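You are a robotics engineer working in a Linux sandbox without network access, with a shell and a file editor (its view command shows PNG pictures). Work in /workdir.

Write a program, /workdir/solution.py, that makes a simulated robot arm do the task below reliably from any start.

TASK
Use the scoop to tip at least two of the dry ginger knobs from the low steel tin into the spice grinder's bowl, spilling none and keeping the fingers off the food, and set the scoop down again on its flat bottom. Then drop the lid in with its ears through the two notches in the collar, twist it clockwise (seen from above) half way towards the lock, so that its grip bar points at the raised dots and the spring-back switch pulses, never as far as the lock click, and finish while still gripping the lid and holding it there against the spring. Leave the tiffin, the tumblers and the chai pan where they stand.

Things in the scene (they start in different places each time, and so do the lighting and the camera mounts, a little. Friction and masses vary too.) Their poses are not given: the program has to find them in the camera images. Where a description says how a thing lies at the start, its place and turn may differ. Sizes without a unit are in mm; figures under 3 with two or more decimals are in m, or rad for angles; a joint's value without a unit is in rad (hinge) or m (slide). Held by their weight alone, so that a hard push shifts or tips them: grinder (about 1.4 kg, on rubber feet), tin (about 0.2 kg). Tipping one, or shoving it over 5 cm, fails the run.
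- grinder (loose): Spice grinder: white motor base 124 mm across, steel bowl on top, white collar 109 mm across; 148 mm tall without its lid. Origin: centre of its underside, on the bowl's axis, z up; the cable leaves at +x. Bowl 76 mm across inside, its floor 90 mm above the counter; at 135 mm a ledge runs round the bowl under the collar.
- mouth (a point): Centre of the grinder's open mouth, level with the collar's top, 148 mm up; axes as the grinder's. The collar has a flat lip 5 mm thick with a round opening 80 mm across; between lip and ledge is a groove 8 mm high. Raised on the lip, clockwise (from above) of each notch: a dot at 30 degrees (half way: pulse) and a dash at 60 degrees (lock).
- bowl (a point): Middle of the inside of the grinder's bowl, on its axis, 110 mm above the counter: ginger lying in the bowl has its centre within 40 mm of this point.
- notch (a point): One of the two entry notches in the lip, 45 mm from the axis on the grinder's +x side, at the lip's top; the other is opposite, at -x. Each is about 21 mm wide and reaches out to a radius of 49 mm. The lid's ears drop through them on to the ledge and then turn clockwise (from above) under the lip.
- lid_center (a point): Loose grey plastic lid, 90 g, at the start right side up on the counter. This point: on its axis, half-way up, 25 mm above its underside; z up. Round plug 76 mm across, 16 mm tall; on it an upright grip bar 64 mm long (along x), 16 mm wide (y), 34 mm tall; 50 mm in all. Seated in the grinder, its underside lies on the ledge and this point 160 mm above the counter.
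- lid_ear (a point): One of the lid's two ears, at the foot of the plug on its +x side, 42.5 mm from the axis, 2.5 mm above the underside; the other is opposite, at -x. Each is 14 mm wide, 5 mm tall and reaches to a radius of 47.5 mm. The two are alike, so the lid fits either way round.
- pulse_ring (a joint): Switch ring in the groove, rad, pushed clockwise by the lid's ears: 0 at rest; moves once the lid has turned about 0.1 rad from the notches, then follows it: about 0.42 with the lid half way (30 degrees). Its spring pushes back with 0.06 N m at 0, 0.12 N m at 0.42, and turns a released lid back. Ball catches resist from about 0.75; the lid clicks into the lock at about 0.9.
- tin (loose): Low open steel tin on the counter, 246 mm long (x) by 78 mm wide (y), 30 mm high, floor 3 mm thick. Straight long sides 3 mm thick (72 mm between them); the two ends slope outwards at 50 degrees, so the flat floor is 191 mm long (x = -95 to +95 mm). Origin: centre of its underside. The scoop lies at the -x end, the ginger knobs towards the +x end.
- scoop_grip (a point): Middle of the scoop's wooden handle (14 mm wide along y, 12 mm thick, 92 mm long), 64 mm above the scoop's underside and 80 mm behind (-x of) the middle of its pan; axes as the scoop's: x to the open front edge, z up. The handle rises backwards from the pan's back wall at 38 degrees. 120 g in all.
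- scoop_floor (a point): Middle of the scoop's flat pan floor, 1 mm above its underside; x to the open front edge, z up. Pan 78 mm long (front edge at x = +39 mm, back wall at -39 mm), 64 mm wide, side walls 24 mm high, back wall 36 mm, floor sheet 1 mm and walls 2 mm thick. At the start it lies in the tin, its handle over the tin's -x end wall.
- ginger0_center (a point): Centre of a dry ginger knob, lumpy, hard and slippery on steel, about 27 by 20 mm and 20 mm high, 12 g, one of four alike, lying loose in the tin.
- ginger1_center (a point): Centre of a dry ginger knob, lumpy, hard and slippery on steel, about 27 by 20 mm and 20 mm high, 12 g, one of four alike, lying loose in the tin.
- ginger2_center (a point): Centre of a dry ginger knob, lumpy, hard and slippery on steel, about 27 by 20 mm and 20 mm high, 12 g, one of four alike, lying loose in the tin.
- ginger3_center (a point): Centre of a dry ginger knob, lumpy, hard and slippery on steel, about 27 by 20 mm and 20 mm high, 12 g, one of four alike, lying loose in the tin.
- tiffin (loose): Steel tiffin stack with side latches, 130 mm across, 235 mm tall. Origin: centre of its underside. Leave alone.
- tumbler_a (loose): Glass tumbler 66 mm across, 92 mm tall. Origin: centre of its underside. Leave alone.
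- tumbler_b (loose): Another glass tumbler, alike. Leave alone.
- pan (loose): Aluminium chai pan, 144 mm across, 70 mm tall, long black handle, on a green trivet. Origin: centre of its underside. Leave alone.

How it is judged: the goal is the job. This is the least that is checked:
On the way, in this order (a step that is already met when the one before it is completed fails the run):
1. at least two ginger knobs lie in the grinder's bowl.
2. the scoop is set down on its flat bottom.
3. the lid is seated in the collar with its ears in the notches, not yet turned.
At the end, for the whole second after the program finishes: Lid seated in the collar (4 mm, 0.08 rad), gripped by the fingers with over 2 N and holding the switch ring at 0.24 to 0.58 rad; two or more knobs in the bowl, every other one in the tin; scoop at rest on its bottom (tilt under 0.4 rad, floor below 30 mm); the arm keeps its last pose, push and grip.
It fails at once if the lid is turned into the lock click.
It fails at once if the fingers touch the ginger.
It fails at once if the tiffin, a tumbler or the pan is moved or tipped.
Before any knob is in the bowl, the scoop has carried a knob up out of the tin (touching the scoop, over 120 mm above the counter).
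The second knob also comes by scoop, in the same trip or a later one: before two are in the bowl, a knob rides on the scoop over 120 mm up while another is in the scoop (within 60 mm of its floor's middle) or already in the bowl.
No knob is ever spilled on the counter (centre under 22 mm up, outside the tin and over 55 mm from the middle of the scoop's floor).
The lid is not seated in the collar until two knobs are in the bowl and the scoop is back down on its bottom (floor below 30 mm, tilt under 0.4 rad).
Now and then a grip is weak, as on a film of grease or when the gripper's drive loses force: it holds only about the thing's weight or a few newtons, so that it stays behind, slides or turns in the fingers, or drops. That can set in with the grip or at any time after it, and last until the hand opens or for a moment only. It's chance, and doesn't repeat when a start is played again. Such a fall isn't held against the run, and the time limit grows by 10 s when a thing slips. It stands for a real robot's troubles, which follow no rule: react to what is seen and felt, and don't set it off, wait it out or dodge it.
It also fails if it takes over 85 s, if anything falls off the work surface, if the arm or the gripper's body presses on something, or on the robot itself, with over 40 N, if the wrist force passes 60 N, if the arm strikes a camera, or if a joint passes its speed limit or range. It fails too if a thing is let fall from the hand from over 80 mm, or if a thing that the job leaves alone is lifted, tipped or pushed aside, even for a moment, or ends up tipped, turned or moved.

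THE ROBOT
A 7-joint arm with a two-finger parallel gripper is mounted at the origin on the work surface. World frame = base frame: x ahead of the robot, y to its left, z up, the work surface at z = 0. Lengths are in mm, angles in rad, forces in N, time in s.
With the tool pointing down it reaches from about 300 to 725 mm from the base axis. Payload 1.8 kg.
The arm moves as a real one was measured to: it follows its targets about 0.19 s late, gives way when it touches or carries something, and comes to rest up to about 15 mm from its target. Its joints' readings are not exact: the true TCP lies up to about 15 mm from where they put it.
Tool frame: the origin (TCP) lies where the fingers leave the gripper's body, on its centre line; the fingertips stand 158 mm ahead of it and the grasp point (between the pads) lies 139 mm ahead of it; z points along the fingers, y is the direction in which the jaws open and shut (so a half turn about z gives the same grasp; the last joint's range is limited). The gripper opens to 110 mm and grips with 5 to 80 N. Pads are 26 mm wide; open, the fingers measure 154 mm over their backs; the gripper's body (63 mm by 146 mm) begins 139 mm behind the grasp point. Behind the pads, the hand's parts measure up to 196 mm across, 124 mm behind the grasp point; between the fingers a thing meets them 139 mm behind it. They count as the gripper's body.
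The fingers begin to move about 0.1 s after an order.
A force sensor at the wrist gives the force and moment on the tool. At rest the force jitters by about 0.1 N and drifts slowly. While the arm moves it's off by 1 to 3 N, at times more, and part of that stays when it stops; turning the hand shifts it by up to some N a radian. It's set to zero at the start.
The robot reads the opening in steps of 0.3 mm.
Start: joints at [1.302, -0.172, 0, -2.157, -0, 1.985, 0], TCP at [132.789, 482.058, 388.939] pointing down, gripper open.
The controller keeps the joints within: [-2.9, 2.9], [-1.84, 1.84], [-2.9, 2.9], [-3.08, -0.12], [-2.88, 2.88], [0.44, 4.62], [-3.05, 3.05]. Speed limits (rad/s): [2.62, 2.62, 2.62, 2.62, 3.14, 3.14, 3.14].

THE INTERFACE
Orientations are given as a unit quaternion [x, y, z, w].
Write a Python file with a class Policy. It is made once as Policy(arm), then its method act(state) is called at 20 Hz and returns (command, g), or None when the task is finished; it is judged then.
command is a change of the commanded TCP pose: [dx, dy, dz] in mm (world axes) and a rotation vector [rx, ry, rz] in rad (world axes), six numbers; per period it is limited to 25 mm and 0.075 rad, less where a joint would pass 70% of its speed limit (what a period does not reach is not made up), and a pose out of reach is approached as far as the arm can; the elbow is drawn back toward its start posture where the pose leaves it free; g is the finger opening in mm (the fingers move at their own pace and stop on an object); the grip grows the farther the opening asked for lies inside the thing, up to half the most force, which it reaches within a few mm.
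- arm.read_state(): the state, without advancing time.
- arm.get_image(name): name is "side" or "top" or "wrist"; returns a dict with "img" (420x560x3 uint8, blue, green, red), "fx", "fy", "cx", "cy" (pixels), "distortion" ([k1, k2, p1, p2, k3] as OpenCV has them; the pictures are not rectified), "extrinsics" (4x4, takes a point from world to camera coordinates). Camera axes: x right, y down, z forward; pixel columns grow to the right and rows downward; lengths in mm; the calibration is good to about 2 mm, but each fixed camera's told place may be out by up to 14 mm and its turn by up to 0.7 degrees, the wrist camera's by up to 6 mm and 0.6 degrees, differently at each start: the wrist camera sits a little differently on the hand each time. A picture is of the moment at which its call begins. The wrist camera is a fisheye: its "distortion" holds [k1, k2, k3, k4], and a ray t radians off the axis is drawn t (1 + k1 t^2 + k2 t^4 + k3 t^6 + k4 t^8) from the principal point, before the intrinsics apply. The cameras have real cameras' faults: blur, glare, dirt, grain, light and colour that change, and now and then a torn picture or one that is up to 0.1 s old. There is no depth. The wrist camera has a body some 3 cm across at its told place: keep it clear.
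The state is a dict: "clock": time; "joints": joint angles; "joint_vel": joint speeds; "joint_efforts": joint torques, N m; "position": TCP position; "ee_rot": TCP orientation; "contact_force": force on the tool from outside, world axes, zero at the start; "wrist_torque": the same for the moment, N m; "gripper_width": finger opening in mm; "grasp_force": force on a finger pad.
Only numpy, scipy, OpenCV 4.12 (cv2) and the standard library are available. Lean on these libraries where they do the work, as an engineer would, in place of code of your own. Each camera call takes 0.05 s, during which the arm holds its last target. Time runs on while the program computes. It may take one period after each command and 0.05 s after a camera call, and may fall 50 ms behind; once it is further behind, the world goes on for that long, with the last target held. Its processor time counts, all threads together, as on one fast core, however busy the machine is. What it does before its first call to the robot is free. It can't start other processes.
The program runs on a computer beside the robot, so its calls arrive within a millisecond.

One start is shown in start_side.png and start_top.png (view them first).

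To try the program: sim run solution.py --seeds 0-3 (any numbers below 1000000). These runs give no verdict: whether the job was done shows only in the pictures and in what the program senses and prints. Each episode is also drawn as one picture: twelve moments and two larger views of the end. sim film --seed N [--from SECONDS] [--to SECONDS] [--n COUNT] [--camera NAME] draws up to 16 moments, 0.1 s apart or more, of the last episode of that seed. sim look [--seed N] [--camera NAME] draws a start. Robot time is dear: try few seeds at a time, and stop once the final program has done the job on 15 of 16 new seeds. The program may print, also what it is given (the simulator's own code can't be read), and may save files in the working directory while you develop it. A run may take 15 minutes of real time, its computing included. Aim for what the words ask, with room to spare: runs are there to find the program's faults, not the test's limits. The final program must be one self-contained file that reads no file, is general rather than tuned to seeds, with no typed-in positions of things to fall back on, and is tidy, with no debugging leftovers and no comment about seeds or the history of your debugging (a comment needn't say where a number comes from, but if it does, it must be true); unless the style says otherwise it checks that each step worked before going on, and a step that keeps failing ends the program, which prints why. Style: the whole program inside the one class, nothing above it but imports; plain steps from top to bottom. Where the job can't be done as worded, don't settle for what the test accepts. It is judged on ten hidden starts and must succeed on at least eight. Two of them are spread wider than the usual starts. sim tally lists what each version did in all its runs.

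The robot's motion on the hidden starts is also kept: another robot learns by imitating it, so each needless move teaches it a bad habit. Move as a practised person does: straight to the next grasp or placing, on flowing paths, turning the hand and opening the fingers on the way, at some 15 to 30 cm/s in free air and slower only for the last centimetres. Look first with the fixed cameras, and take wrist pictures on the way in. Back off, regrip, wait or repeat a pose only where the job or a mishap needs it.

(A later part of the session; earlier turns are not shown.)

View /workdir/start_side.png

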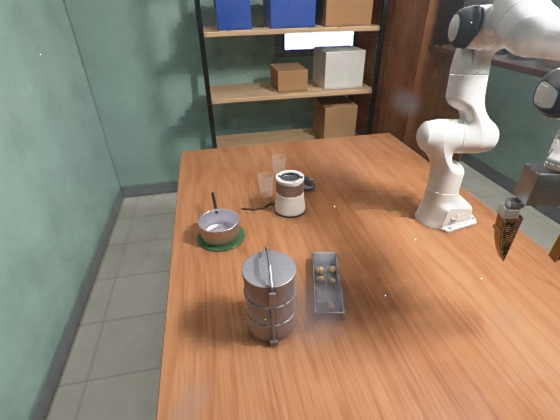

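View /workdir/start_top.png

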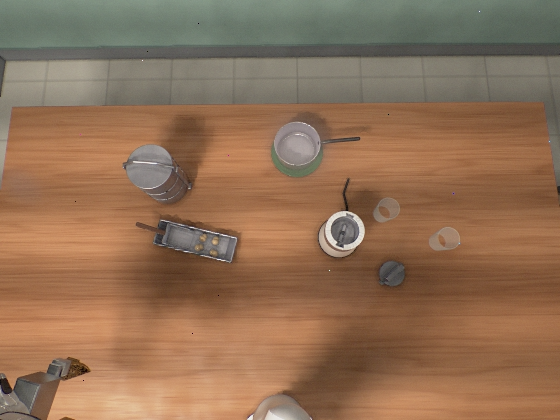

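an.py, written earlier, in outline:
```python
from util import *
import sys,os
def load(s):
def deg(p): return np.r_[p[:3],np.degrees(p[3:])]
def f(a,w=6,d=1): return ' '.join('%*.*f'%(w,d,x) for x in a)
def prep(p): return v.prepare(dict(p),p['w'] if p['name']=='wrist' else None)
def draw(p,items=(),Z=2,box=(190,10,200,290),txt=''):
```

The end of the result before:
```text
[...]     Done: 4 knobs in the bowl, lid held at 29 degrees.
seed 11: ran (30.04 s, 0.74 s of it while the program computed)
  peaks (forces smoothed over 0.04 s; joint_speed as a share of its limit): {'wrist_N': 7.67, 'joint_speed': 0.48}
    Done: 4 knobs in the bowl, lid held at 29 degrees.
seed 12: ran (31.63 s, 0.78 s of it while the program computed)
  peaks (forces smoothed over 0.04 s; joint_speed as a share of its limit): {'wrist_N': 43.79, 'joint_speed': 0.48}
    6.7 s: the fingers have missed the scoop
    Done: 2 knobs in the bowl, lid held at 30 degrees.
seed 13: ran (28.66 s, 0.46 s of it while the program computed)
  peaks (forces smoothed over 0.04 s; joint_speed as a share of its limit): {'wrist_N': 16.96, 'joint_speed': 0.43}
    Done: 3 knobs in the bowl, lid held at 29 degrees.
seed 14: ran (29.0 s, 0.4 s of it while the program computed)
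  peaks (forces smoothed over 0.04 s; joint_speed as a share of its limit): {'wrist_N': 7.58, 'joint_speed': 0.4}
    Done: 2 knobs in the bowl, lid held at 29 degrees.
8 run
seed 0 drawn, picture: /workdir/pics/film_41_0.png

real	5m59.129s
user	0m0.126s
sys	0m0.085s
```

```bash
cd /workdir; python3 an.py fits 12 0 9; python3 an.py log 12 3.5 7 3; python3 an.py pics 12 3 8 10; cp m.png m1.png; echo; python3 an.py log 0 21.5 31 4;python3 an.py fits 0 21.5 31;  python3 an.py pics 0 21.9 30.5 15; python3 - <<'E'
from an import *
for s in (13,9):
    L,P,F=load(s);z=np.array([np.linalg.norm(l['contact_force']) for l in L]);k=z.argmax();print(s,L[k]['clock'],L[k]['phase'],L[k]['contact_force'])
    z=np.array([abs(l['joint_vel']).max() for l in L]);k=z.argmax();print(s,L[k]['clock'],L[k]['phase'],L[k]['joint_vel'])
E
```

View /workdir/m1.png

View /workdir/m.png

```text
1  0.00                        tin        574.4   220.7     0.0    76.8    -0.0    -0.0  0.88  |  -1.6  -3.3   0.0  -3.2  -0.0
3  3.37 grip_scoop/reach       tin        588.1   214.6     9.2   255.0     0.0     0.0  0.64  |  -0.3  -0.0   9.2  -1.8   0.0
3  3.37 grip_scoop/reach       handle     619.7   336.5    76.3  -101.4     0.0     0.0  0.74  |  -0.2  -0.6  -0.0   0.6   0.0
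4  3.57 grip_scoop/reach       tin        586.9   214.0    17.6   255.9     0.1     0.1  0.97  |  -1.2  -0.7   8.4   0.9   0.0
4  3.57 grip_scoop/reach       handle     618.1   336.6    84.8  -101.1     0.1     0.1  0.65  |   0.4   0.1  -0.0   0.3   0.0
5  3.77 grip_scoop/reach       tin        587.6   212.9    17.0   256.1     0.1     0.1  0.98  |   0.7  -1.1  -0.6   0.2   0.0
5  3.77 grip_scoop/reach       handle     617.5   335.9    84.2  -102.3     0.1     0.1  0.70  |  -0.6  -0.7   0.0  -1.2  -0.0
6  3.97 grip_scoop/reach       tin        587.9   211.7    16.5   256.3     0.1     0.0  0.95  |   0.3  -1.2  -0.6   0.2  -0.0
6  3.97 grip_scoop/reach       handle     618.4   334.8    83.6  -103.5     0.1     0.1  0.80  |   0.9   0.9  -0.0  -1.1   0.0
7  4.17 grip_scoop/reach       tin        587.6   210.5    14.9   256.2     0.1     0.1  0.98  |  -0.4  -1.3  -1.5  -0.1  -0.0
7  4.17 grip_scoop/reach       handle     618.5   333.8    82.1  -104.2     0.1     0.1  0.68  |   0.1   1.0  -0.0  -0.7   0.0
8  4.37 grip_scoop/reach       tin        587.5   211.4    13.7   256.3     0.1     0.1  0.98  |  -0.1   1.0  -1.3   0.0  -0.0
8  4.37 grip_scoop/reach       handle     617.9   334.0    80.8  -102.7     0.1     0.1  0.77  |  -0.6   0.2   0.0   1.5   0.0
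9  4.57 grip_scoop/reach       tin        586.8   211.7    13.0   256.2     0.1     0.1  0.97  |  -0.8   0.2  -0.7  -0.0   0.0
9  4.57 grip_scoop/reach       handle     617.5   334.3    80.1  -103.9     0.1     0.1  0.69  |  -0.4  -1.7  -0.0  -1.2   0.0
10  6.72 grip_scoop/close_on    tin        585.3   212.4    10.6   256.4     0.0     0.1  1.00  |  -1.5   0.7  -2.4   0.1  -0.0
10  6.72 grip_scoop/close_on    handle     619.3   339.8    77.7  -103.6     0.0     0.1  0.33  |  -0.2  -0.5   0.0   0.0  -0.0
11  7.07 recover_scoop/release/pause scoop      613.8   333.2    84.9   -99.5     1.9     0.4  0.64  |   0.5  -0.6   9.3  -0.9   1.9
12  7.43 grip_scoop/reach       tin        585.4   212.0    11.1   256.3     0.0     0.1  0.97  |   0.1  -0.4   0.5  -0.1  -0.0
12  7.43 grip_scoop/reach       handle     614.4   335.4    78.2  -100.5     0.0     0.1  0.86  |   0.6   0.2  -0.0  -1.0  -0.0
13  7.63 grip_scoop/reach       tin        586.0   211.8    12.1   256.7     0.0     0.1  0.97  |   0.6  -0.1   1.0   0.4   0.0
13  7.63 grip_scoop/reach       handle     614.5   335.1    79.2   -99.8     0.0     0.1  0.82  |   0.1  -0.3  -0.0   0.7  -0.0
14  8.78 grip_scoop/close_on    tin        587.2   212.6    11.5   256.7     0.1     0.1  1.00  |   1.2   0.7  -0.6   0.1   0.1
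14  8.78 grip_scoop/close_on    handle     616.4   336.7    78.7   -99.5     0.1     0.1  0.84  |  -0.1  -0.4  -0.0  -0.0   0.0
15  8.88 scoop_up               handle     616.5   336.7    78.8   -99.6     0.1     0.0  0.87  |   0.1  -0.0  -0.0   0.0   0.0
15  8.88 scoop_up               tin        587.6   212.5    11.3   257.0     0.2     0.1  1.00  |   0.4  -0.1  -0.2   0.3   0.1
 3.57 grip_scoop/reach    553.8  362.9  161.8  -81.4   -9.3   -0.2 |e -1.4  0.9  1.9 -0.7  0.5  0.2 |t  0.9  0.9  1.5  0.0 |F -0.1  0.9  0.1  0.39 -0.05  0.03 |44.1 0.0
 3.77 grip_scoop/reach    577.6  355.0  159.4  -90.0   -9.7   -0.1 |e  0.0 -0.1  1.9 -0.3  0.5  0.1 |t  0.9  0.9  1.8  0.1 |F -0.5 -0.4  0.4  0.44 -0.09  0.02 |44.1 0.0
 3.97 grip_scoop/reach    600.6  343.5  161.8  -96.2  -10.0    0.0 |e -1.2  1.7  1.6 -0.1  0.4  0.0 |t  0.9  1.1  2.2  0.2 |F  1.4  0.4 -0.4  0.38 -0.20  0.03 |44.1 0.0
 4.17 grip_scoop/reach    615.2  334.3  166.3 -100.5  -10.0    0.2 |e -2.4  4.0 -0.6  0.1  0.2 -0.1 |t  0.3  2.3  2.3  0.3 |F  0.6  0.2  0.5  0.30 -0.24  0.04 |44.1 0.0
 4.37 grip_scoop/reach    617.6  331.6  160.3 -102.6  -10.1    0.2 |e -0.4  4.2 -3.0  0.2  0.2 -0.2 |t -0.1  3.7  1.6  0.3 |F  0.8  0.3  0.6  0.29 -0.18  0.03 |44.1 0.0
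 4.57 grip_scoop/reach    617.0  335.0  142.3 -103.5  -10.0    0.3 |e  1.0 -0.1 -4.3  0.3  0.1 -0.2 |t  0.0  4.0  0.7  0.3 |F -5.0 -2.3 18.7 -1.38  0.22 -0.34 |44.1 9.1
 4.77 grip_scoop/reach/s  617.6  336.3  141.5 -104.5   -9.7    0.5 |e  0.6 -2.0 -27.1  0.9 -0.3 -0.5 |t  0.3  3.6 -1.0  0.3 |F -7.4 -2.6 23.7 -1.68  1.10 -0.52 |43.8 10.6
 4.92 grip_scoop/reach/s  618.0  337.1  140.4 -104.8   -9.2    0.7 |e  0.0 -3.0 -42.9  1.2 -0.7 -0.6 |t  0.3  2.9 -2.6  0.1 |F -9.9 -4.1 31.4 -2.24  1.28 -0.64 |43.8 13.7
 5.07 grip_scoop/reach/s  618.2  337.2  139.8 -104.9   -9.2    0.8 |e -0.5 -3.0 -54.3  1.1 -0.8 -0.8 |t  0.2  1.8 -4.7 -0.1 |F -11.0 -4.4 34.9 -2.46  1.35 -0.69 |43.8 15.0
 5.22 grip_scoop/reach/s  618.3  336.8  139.6 -104.7   -9.3    0.9 |e -0.8 -2.6 -58.8  0.8 -0.6 -0.9 |t -0.1  0.8 -6.9 -0.4 |F -11.6 -4.4 36.8 -2.61  1.43 -0.75 |43.8 15.8
 5.37 grip_scoop/reach/s  618.4  336.6  139.5 -104.5   -9.3    0.9 |e -0.9 -2.4 -59.4  0.6 -0.6 -0.9 |t -0.4 -0.1 -9.1 -0.6 |F -12.6 -4.5 38.1 -2.75  1.64 -0.80 |43.8 16.6
 5.52 grip_scoop/reach/s  618.4  336.5  139.5 -104.4   -9.3    0.9 |e -0.9 -2.3 -59.4  0.4 -0.6 -0.8 |t -0.7 -1.0 -11.4 -0.8 |F -13.4 -4.9 39.6 -2.86  1.82 -0.85 |43.8 17.4
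 5.67 grip_scoop/reach/s  618.4  336.3  139.3 -104.2   -9.3    0.8 |e -0.9 -2.1 -59.3  0.3 -0.6 -0.7 |t -1.1 -1.8 -13.6 -1.1 |F -13.2 -4.6 40.6 -2.82  1.73 -0.82 |43.8 17.7
 5.82 grip_scoop/reach/s  618.3  336.1  139.3 -104.1   -9.3    0.7 |e -0.8 -1.9 -59.2  0.2 -0.6 -0.7 |t -1.4 -2.5 -15.9 -1.3 |F -12.9 -4.1 41.3 -2.75  1.57 -0.78 |43.8 17.6
 5.97 grip_scoop/close_o  618.1  335.9  139.3 -104.0   -9.4    0.7 |e -0.6 -1.7 -59.2  0.0 -0.6 -0.6 |t -1.6 -3.2 -18.1 -1.5 |F -11.9 -3.7 41.4 -2.63  1.40 -0.73 |43.8 17.4
 6.12 grip_scoop/close_o  614.9  334.0  124.3 -103.8   -9.9   -0.3 |e  2.6  0.2 -44.2 -0.1  0.0  0.4 |t -1.4 -3.5 -20.4 -1.7 |F -0.5 -0.7  5.6  0.35 -0.07 -0.00 |18.0 0.0
 6.27 grip_scoop/close_o  611.6  329.3   71.5 -103.5  -11.4   -2.0 |e  5.9  4.9  8.6 -0.4  1.5  2.0 |t  0.7 -2.1 -21.1 -1.3 |F -9.3 -9.8 36.2 -4.23 -1.56 -0.39 |0.8 0.0
 6.42 grip_scoop/close_o  619.8  333.7   70.1 -103.6  -10.7   -0.9 |e -2.3  0.6 10.0 -0.3  0.7  0.9 |t  0.3 -1.7 -18.9 -0.9 |F -0.5  0.1  7.4  0.02 -0.11  0.07 |0.5 1.4
 6.57 grip_scoop/close_o  619.8  333.8   70.1 -103.6  -10.6   -0.9 |e -2.3  0.4 10.0 -0.3  0.7  0.9 |t -0.6 -1.5 -16.6 -0.7 |F -1.2 -1.0  7.5 -0.28 -0.02  0.01 |0.5 1.4
 6.72 recover_scoop/rele  620.0  334.1   70.0 -103.6  -10.5   -0.8 |e -2.5  0.1 10.1 -0.3  0.5  0.9 |t -1.5 -1.4 -14.4 -0.5 |F -0.4 -1.0  6.8 -0.30 -0.06  0.04 |0.5 1.3
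 6.92 recover_scoop/rele  621.0  334.7   69.4 -103.6  -10.1   -0.5 |e -3.5 -0.5 10.7 -0.4  0.1  0.6 |t -3.0 -1.6 -11.4 -0.4 |F -2.0  0.5  8.6 -0.09 -0.03  0.05 |9.5 6.1

21.68 seat_lid            508.6 -279.6   56.1  -36.3    0.2   -0.2 |e  0.6  0.5  6.5 -0.4 -0.2  0.2 |t  0.2  0.2  8.2 -0.5 |F  0.8 -3.1 -2.6 -0.13 -0.04 -0.03 |13.9 40.0
21.93 seat_lid            512.8 -278.6  106.8  -36.4   -0.2   -0.1 |e -3.2 -0.5 -2.2 -0.3  0.3  0.3 |t -0.1  0.2  8.5 -0.5 |F  2.2 -2.4  0.3 -0.11 -0.17 -0.04 |13.9 40.0
22.18 seat_lid            511.9 -278.6  167.2  -36.5   -0.1    0.3 |e -1.4  0.2 -6.0 -0.2  0.2  0.0 |t -0.4  0.2  7.6 -0.5 |F  1.4 -3.4 -0.2 -0.14 -0.07 -0.03 |13.9 40.0
22.38 seat_lid            514.3 -272.5  203.4  -36.3   -0.2    0.5 |e  1.4  2.7 -5.8 -0.0  0.2 -0.0 |t -0.4  0.5  6.7 -0.4 |F  0.6 -3.5 -0.2 -0.30  0.06 -0.04 |13.9 40.0
22.62 seat_lid            534.7 -239.0  228.5  -34.6   -0.3    0.6 |e  0.3  1.2 -5.2  0.1  0.3 -0.1 |t -0.3  0.8  5.6 -0.4 |F  0.1 -5.0  0.1 -0.26 -0.06 -0.04 |13.9 40.0
22.93 seat_lid            561.5 -186.8  225.9  -31.7    0.1    0.5 |e  2.3 -2.4 -1.3  0.0 -0.1 -0.0 |t  0.3  0.5  4.9 -0.4 |F  1.4 -1.7  0.4 -0.04 -0.16 -0.03 |13.9 40.0
23.18 recover_lid         577.2 -158.3  215.4  -30.0    0.2    0.4 |e  0.8 -5.7  0.7 -0.2 -0.2  0.1 |t  1.1 -1.5  4.9 -0.4 |F  0.8 -1.5 -1.2  0.04 -0.12 -0.04 |13.9 40.0
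23.48 recover_lid         579.3 -159.2  206.2  -28.8    0.7    0.2 |e  1.2 -0.9  1.1 -0.0  0.1  0.3 |t  1.0 -2.9  5.5 -0.4 |F  0.7 -2.8 -1.5 -0.07 -0.07 -0.04 |13.9 40.0
23.68 recover_lid         579.5 -164.0  210.6  -28.7    4.9   -0.0 |e  1.8  3.6 -4.4  0.2 -0.3  0.6 |t  1.7 -2.3  4.9 -0.5 |F -0.1 -3.1 -0.4 -0.23 -0.25 -0.01 |13.9 40.0
23.88 recover_lid         584.5 -166.0  207.5  -28.3    9.4    0.1 |e -2.2  5.3 -2.6  0.2  0.1  0.4 |t  1.3 -0.4  3.4 -0.5 |F  2.2 -3.4 -0.3 -0.35 -0.53 -0.01 |13.9 40.0
24.07 recover_lid         584.0 -164.0  198.4  -27.9   11.5    0.3 |e -1.3  3.1  5.8  0.1  0.3  0.2 |t  0.3  1.7  4.9 -0.4 |F  1.9 -2.7 -2.9 -0.40 -0.62 -0.02 |13.9 40.0
24.27 recover_lid/releas  582.6 -161.2  201.0  -27.7   12.0    0.5 |e  0.2  0.3  3.2 -0.1 -0.0  0.1 |t  0.4  2.2  7.3 -0.3 |F  1.8 -3.0 -1.1 -0.37 -0.56 -0.02 |13.9 40.0
24.48 grip_lid/reach      584.3 -161.0  205.7  -27.6   11.9    0.6 |e -1.6  0.2 -1.6 -0.2  0.1 -0.1 |t -0.1  2.3  7.2 -0.3 |F  1.2 -3.1 -0.2 -0.36 -0.52 -0.02 |43.0 0.0
24.77 grip_lid/reach      585.6 -161.5  205.4  -27.7   11.4    0.8 |e -3.2  0.7 -2.2  0.1 -0.5 -0.3 |t -1.2  2.6  5.9 -0.4 |F  1.7 -3.5  0.0 -0.36 -0.48 -0.01 |44.1 0.0
25.02 grip_lid/reach/set  583.9 -161.3  200.2  -26.7    5.5    0.8 |e -3.5  0.2 -1.6  0.4 -0.4 -0.6 |t -2.9  2.9  5.7 -0.5 |F  2.2 -3.6 -0.7 -0.28 -0.35 -0.03 |44.1 0.0
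25.23 grip_lid/reach/set  578.7 -158.5  199.4  -25.1    1.3    0.3 |e  0.2 -2.6 -4.2  0.1 -0.3 -0.3 |t -3.5  2.3  4.2 -0.5 |F  1.4 -3.1  0.2 -0.09 -0.08 -0.03 |44.1 0.0
25.43 grip_lid/reach/set  577.5 -158.2  196.7  -24.6    0.4    0.1 |e  1.2 -2.9 -2.3 -0.0 -0.4 -0.1 |t -2.8  0.7  2.5 -0.8 |F  1.7 -2.8 -0.4 -0.11 -0.14 -0.03 |44.1 0.0
25.62 grip_lid/close_on   578.2 -159.1  194.1  -24.5    0.1    0.1 |e  0.4 -2.0  0.2 -0.1 -0.1 -0.1 |t -2.5 -0.4  2.3 -0.8 |F  1.6 -3.0  0.1 -0.09 -0.11 -0.03 |44.1 0.0
25.82 seat_lid            578.4 -159.4  194.0  -24.5    0.0    0.0 |e  0.3 -1.7  0.3 -0.2 -0.0 -0.0 |t -2.3 -1.3  2.5 -0.9 |F  1.6 -2.9 -0.4 -0.06 -0.14 -0.03 |13.9 39.8
26.18 seat_lid            578.2 -159.4  195.8  -24.5    0.2    0.0 |e  0.4 -1.3  5.3 -0.3 -0.1  0.0 |t -2.1 -2.5  4.0 -0.9 |F  1.4 -2.8 -1.9 -0.09 -0.06 -0.02 |13.9 39.8
26.43 seat_lid            579.9 -160.2  215.9  -26.5    0.1    0.0 |e -1.9  0.6  1.8 -0.2  0.0  0.1 |t -2.6 -2.5  6.2 -0.9 |F  2.3 -3.7 -0.5 -0.13 -0.14 -0.02 |13.9 39.8
26.73 seat_lid            577.9 -159.7  220.4  -28.5   -0.1    0.1 |e -0.6  0.9 -5.1 -0.2  0.3  0.1 |t -4.2 -1.6  3.3 -0.6 |F  1.3 -3.4 -0.3 -0.11 -0.11 -0.03 |13.9 39.8
26.98 seat_lid            573.2 -159.0  206.9  -28.5    0.5   -0.1 |e  3.9 -0.1  1.5  0.2 -0.4  0.2 |t -2.2 -1.6  2.9 -0.8 |F  1.9 -1.7  2.4  0.48 -0.31 -0.08 |13.9 39.8
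27.18 seat_lid/settle     574.0 -159.2  206.8  -28.5    0.4   -0.0 |e  3.0 -0.3  0.9  0.2 -0.2  0.2 |t -0.6 -1.8  3.4 -0.9 |F  1.2 -2.3  1.4  0.13  0.13 -0.06 |13.6 39.8
27.38 seat_lid/settle     574.1 -159.2  206.8  -28.4    0.4   -0.0 |e  2.8 -0.3  0.8  0.2 -0.2  0.2 |t  0.9 -1.9  3.8 -1.0 |F  1.1 -2.4  1.0  0.07  0.14 -0.05 |13.6 39.8
27.57 seat_lid/settle     575.1 -160.1  207.1  -28.3    0.2    0.0 |e  1.8  0.6  0.5  0.1  0.0  0.2 |t  2.0 -1.9  4.1 -1.1 |F  1.6 -2.7 -0.6 -0.11 -0.13 -0.03 |13.9 39.8
27.77 seat_lid/press      575.4 -160.9  207.1  -28.3    0.1    0.0 |e  1.4  1.3  0.4  0.0  0.1  0.1 |t  2.7 -1.3  4.2 -1.0 |F  1.5 -3.0 -0.8 -0.12 -0.11 -0.03 |13.9 39.8
27.98 seat_lid/press      575.8 -161.0  206.7  -28.3    0.0    0.0 |e  1.0  1.4  0.2  0.0  0.1  0.1 |t  3.4 -0.6  4.2 -1.0 |F  1.3 -2.9 -0.8 -0.10 -0.10 -0.03 |13.9 39.8
28.18 seat_lid/press      577.0 -161.3  203.6  -28.3    0.0    0.0 |e -0.2  1.8 -0.3  0.0  0.1  0.1 |t  3.5  0.2  4.2 -0.9 |F  1.6 -2.9 -0.6 -0.11 -0.10 -0.03 |13.9 39.8
28.38 seat_lid/press      578.6 -161.4  197.2  -28.2    0.1    0.0 |e -1.8  1.9 -0.7 -0.0  0.1  0.2 |t  2.9  1.0  4.2 -0.9 |F  2.0 -2.8 -0.0 -0.03 -0.09 -0.03 |13.9 39.8
28.62 seat_lid            579.0 -160.5  193.6  -28.2    0.2    0.1 |e -2.2  1.0 -6.7 -0.1  0.0  0.1 |t  1.6  1.7  2.3 -0.8 |F -0.9 -1.9  7.4  0.08  0.84 -0.08 |13.6 39.9
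28.93 seat_lid            579.1 -160.6  194.0  -28.2    0.1    0.1 |e -2.0  1.2 -4.8 -0.1  0.0  0.1 |t  0.2  2.4 -1.6 -0.8 |F  0.4 -3.0  3.5 -0.15  0.42 -0.07 |13.6 39.9
29.18 seat_lid            579.3 -160.4  195.0  -28.2    0.0    0.1 |e -1.8  1.4  5.8 -0.1  0.1  0.1 |t -0.8  3.2 -0.3 -0.8 |F  1.8 -3.4 -0.8 -0.12 -0.11 -0.02 |13.6 39.9
29.43 seat_lid/settle     578.7 -159.2  201.4  -28.1   -0.0    0.1 |e -0.9  0.4  5.8 -0.2  0.1  0.0 |t -1.6  3.7  3.4 -0.8 |F  1.7 -3.1 -0.4 -0.11 -0.12 -0.03 |13.6 39.9
29.62 seat_lid/press      577.7 -158.9  206.7  -28.3   -0.1    0.1 |e -0.0  0.2  1.1 -0.2  0.2  0.0 |t -1.7  3.8  4.7 -0.7 |F  1.3 -2.6 -1.2 -0.11 -0.10 -0.03 |13.6 39.9
29.82 seat_lid/press      577.4 -158.8  207.8  -28.7   -0.1    0.1 |e  0.3  0.2 -0.3  0.0  0.2  0.0 |t -1.6  3.9  4.7 -0.6 |F  1.9 -2.8 -0.7 -0.12 -0.14 -0.03 |13.6 39.9
30.02 seat_lid/press      577.0 -158.7  207.4  -28.7   -0.0    0.1 |e  0.7  0.0 -2.5  0.0  0.1  0.0 |t -1.4  4.0  4.7 -0.6 |F  1.7 -2.9 -0.4 -0.12 -0.13 -0.03 |13.6 39.9
30.23 seat_lid/press      576.2 -158.5  202.0  -28.7    0.0    0.1 |e  1.4 -0.2 -3.2  0.0  0.1  0.0 |t -0.7  3.9  4.7 -0.5 |F  2.1 -3.1 -0.3 -0.19 -0.20 -0.03 |13.6 39.9
30.43 seat_lid/press      576.8 -158.1  193.5  -28.7    0.1    0.1 |e  0.9 -0.6 -2.6  0.0 -0.0  0.0 |t -0.2  3.8  4.7 -0.5 |F  0.2 -3.4  2.6 -0.41  0.31 -0.02 |13.6 39.9
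30.68 twist_lid           577.1 -158.0  193.4  -28.7    0.1    0.2 |e  0.6 -0.7 -11.1 -0.0  0.0 -0.0 |t -0.1  3.7  4.7 -0.5 |F -0.7 -2.6  8.2  0.09  0.78 -0.02 |13.6 39.9
30.88 twist_lid           577.9 -158.2  193.4  -31.7   -0.1    0.2 |e -0.2 -0.4 -12.8  0.1  0.2 -0.1 |t -0.1  3.7  4.7 -0.5 |F -0.3 -2.3  7.5  0.17  0.48  0.11 |13.6 39.9
71 21.73 seat_lid               lid        507.0  -279.1    21.1   -36.1     0.2    -0.9  0.71  |   0.1   0.4  -0.1   0.0  -0.0
72 22.07 seat_lid               lid        510.4  -277.5    99.4   -36.3    -0.1    -0.4  0.64  |  -0.3   0.4  -0.3   0.1   0.0
73 22.43 seat_lid               lid        515.5  -266.3   168.2   -36.0    -0.1    -0.0  0.66  |  -0.7   0.6   0.1  -0.1   0.0
73 22.43 seat_lid               grinder    577.4  -158.9     5.9   -31.2    -0.0     0.0  0.36  |  -1.8   1.1  -0.8  -1.4  -0.0
73 22.43 seat_lid               grinder    577.4  -158.9     5.8   -31.3    -0.0     0.0  0.35  |   0.2   1.1  -0.9  -1.4  -0.0
74 22.62 seat_lid               lid        532.8  -238.0   185.5   -34.6    -0.3     0.2  0.53  |  -1.0   0.5  -0.1  -0.1   0.0
74 22.62 seat_lid               grinder    578.1  -159.0     6.0   -30.2    -0.0     0.0  0.43  |  -1.1   1.0  -0.7  -0.4  -0.0
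75 22.77 seat_lid               lid        546.1  -210.8   186.7   -33.2    -0.1     0.1  0.62  |  -0.7   0.8   0.2  -0.2   0.0
75 22.77 seat_lid               grinder    578.5  -158.7     5.5   -29.9    -0.0     0.0  0.44  |   0.4   0.3  -0.5   0.4   0.0
76 22.98 seat_lid               lid        563.3  -178.4   181.7   -31.4     0.1    -0.0  0.66  |  -0.8   0.7   0.1  -0.2   0.0
76 22.98 seat_lid               grinder    578.2  -159.3     5.8   -28.0    -0.0     0.0  0.58  |  -0.2  -0.6   0.3   1.8   0.0
77 23.18 seat_lid               lid        582.4  -161.0   165.0   -30.2   -11.8    -0.1  0.57  |  -0.3   0.7  -0.1   0.0  -0.0
78 23.18 seat_lid               lid        583.3  -160.1   162.9   -29.9   -11.8    -0.1  0.52  |  -1.1  -0.2   0.1  -0.0   0.0
79 24.48 recover_lid/release/pause lid        578.6  -161.2   148.5   -25.5    -0.1    -0.1  0.43  |   0.7  -0.3   0.3   2.6   0.0
80 24.57 grip_lid/reach         lid        578.7  -161.3   148.8   -24.9    -0.1    -0.1  0.38  |   0.1  -0.2   0.3   0.6   0.0
80 24.57 grip_lid/reach         lid        579.0  -159.4   146.7   -25.1    -0.1    -0.1  0.39  |   0.3  -0.3  -1.8   0.4   0.0
81 24.77 grip_lid/reach         lid        578.7  -161.0   148.4   -24.6    -0.1    -0.1  0.45  |   0.1   0.2  -0.1   0.9   0.0
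82 25.82 grip_lid/close_on      lid        579.3  -160.0   148.4   -23.9    -0.1    -0.1  0.82  |   0.6   1.0   0.1   0.6  -0.0
83 25.93 seat_lid               lid        579.2  -159.9   148.1   -23.8    -0.1    -0.1  0.84  |  -0.0   0.2  -0.3   0.1   0.0
84 26.07 seat_lid               lid        579.2  -159.9   148.1   -23.7    -0.1    -0.1  0.83  |  -0.0   0.2  -0.3   0.2   0.0
84 26.07 seat_lid               grinder    578.2  -159.1     6.7   -28.2    -0.0     0.0  0.76  |  -0.0   0.2   0.9  -0.2   0.0
85 26.23 seat_lid               lid        579.5  -160.1   152.7   -23.8     0.0    -0.1  0.70  |   0.3   0.1  -0.1   0.1  -0.0
85 26.23 seat_lid               grinder    578.3  -159.1     7.1   -28.0    -0.0     0.0  0.75  |   0.1  -0.1   0.4   0.2   0.0
86 26.43 seat_lid               lid        581.3  -160.3   170.4   -26.0    -0.1    -0.1  0.58  |   0.6   0.5   0.1  -0.1   0.0
86 26.43 seat_lid               grinder    578.5  -159.1     7.1   -27.9    -0.0     0.0  0.76  |   0.2   0.1   0.0   0.2   0.0
87 26.62 seat_lid               lid        582.5  -160.1   178.9   -28.1    -0.6    -0.0  0.57  |   0.6   1.0  -0.1  -0.2   0.0
87 26.62 seat_lid               grinder    578.5  -159.1     7.0   -27.8    -0.0     0.0  0.82  |   0.1  -0.0  -0.2   0.1   0.0
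88 26.82 seat_lid               lid        575.7  -158.5   168.6   -28.3     0.1    -0.2  0.58  |   0.6   1.1   0.0  -0.4  -0.0
88 26.82 seat_lid               grinder    578.2  -159.1     6.9   -28.1    -0.0     0.0  0.84  |  -0.3   0.0  -0.0  -0.3   0.0
89 28.52 seat_lid/press         lid        579.6  -160.4   147.9   -27.7     0.1    -0.1  0.66  |  -0.3   0.6  -0.2  -0.1   0.0
89 28.52 seat_lid/press         grinder    578.3  -158.8     6.9   -27.8    -0.0     0.0  0.78  |   0.1   0.3  -0.1   0.3   0.0
90 28.62 seat_lid               lid        579.3  -160.6   147.6   -27.7     0.1    -0.1  0.65  |  -0.4   0.6  -0.4  -0.1   0.0
90 28.62 seat_lid               grinder    578.2  -158.9     6.7   -27.8    -0.0     0.0  0.75  |  -0.1  -0.2  -0.1  -0.0   0.0
91 28.82 seat_lid               lid        579.3  -160.6   147.7   -27.7     0.1    -0.1  0.67  |  -0.4   0.5  -0.3  -0.1   0.1
91 28.82 seat_lid               grinder    578.2  -158.9     6.7   -27.8    -0.0     0.0  0.75  |   0.0   0.0  -0.1   0.0   0.0
92 29.02 seat_lid               lid        579.5  -160.8   148.1   -27.9     0.0    -0.1  0.63  |  -0.4   0.6  -0.4  -0.3   0.1
92 29.02 seat_lid               grinder    578.3  -158.8     6.9   -28.0    -0.0     0.0  0.75  |   0.1   0.1   0.2  -0.2   0.0
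93 29.23 seat_lid               lid        580.0  -160.5   149.6   -27.5    -0.1    -0.1  0.68  |  -0.2   0.4  -0.3   0.1   0.0
93 29.23 seat_lid               grinder    578.3  -158.9     7.0   -28.0     0.0     0.0  0.77  |   0.0  -0.0   0.1   0.0   0.0
94 30.52 seat_lid/press         lid        578.9  -159.3   147.4   -27.9    -0.1     0.0  0.61  |   1.0  -0.7  -0.5   0.2  -0.0
94 30.52 seat_lid/press         grinder    578.3  -158.8     6.9   -27.8     0.0     0.0  0.76  |  -0.0   0.1  -0.1   0.1   0.0
13 9.4583 pour [-2.601 -7.665 14.27 ]
13 18.9083 grip_lid/reach [-0.352  0.036 -0.286  0.025  0.265  0.171 -1.351]
9 16.0167 set_scoop_down/press [-6.697  2.982 10.065]
9 18.2667 grip_lid/reach [-0.117 -0.073 -0.655  0.001  0.154  0.027 -1.989]
```

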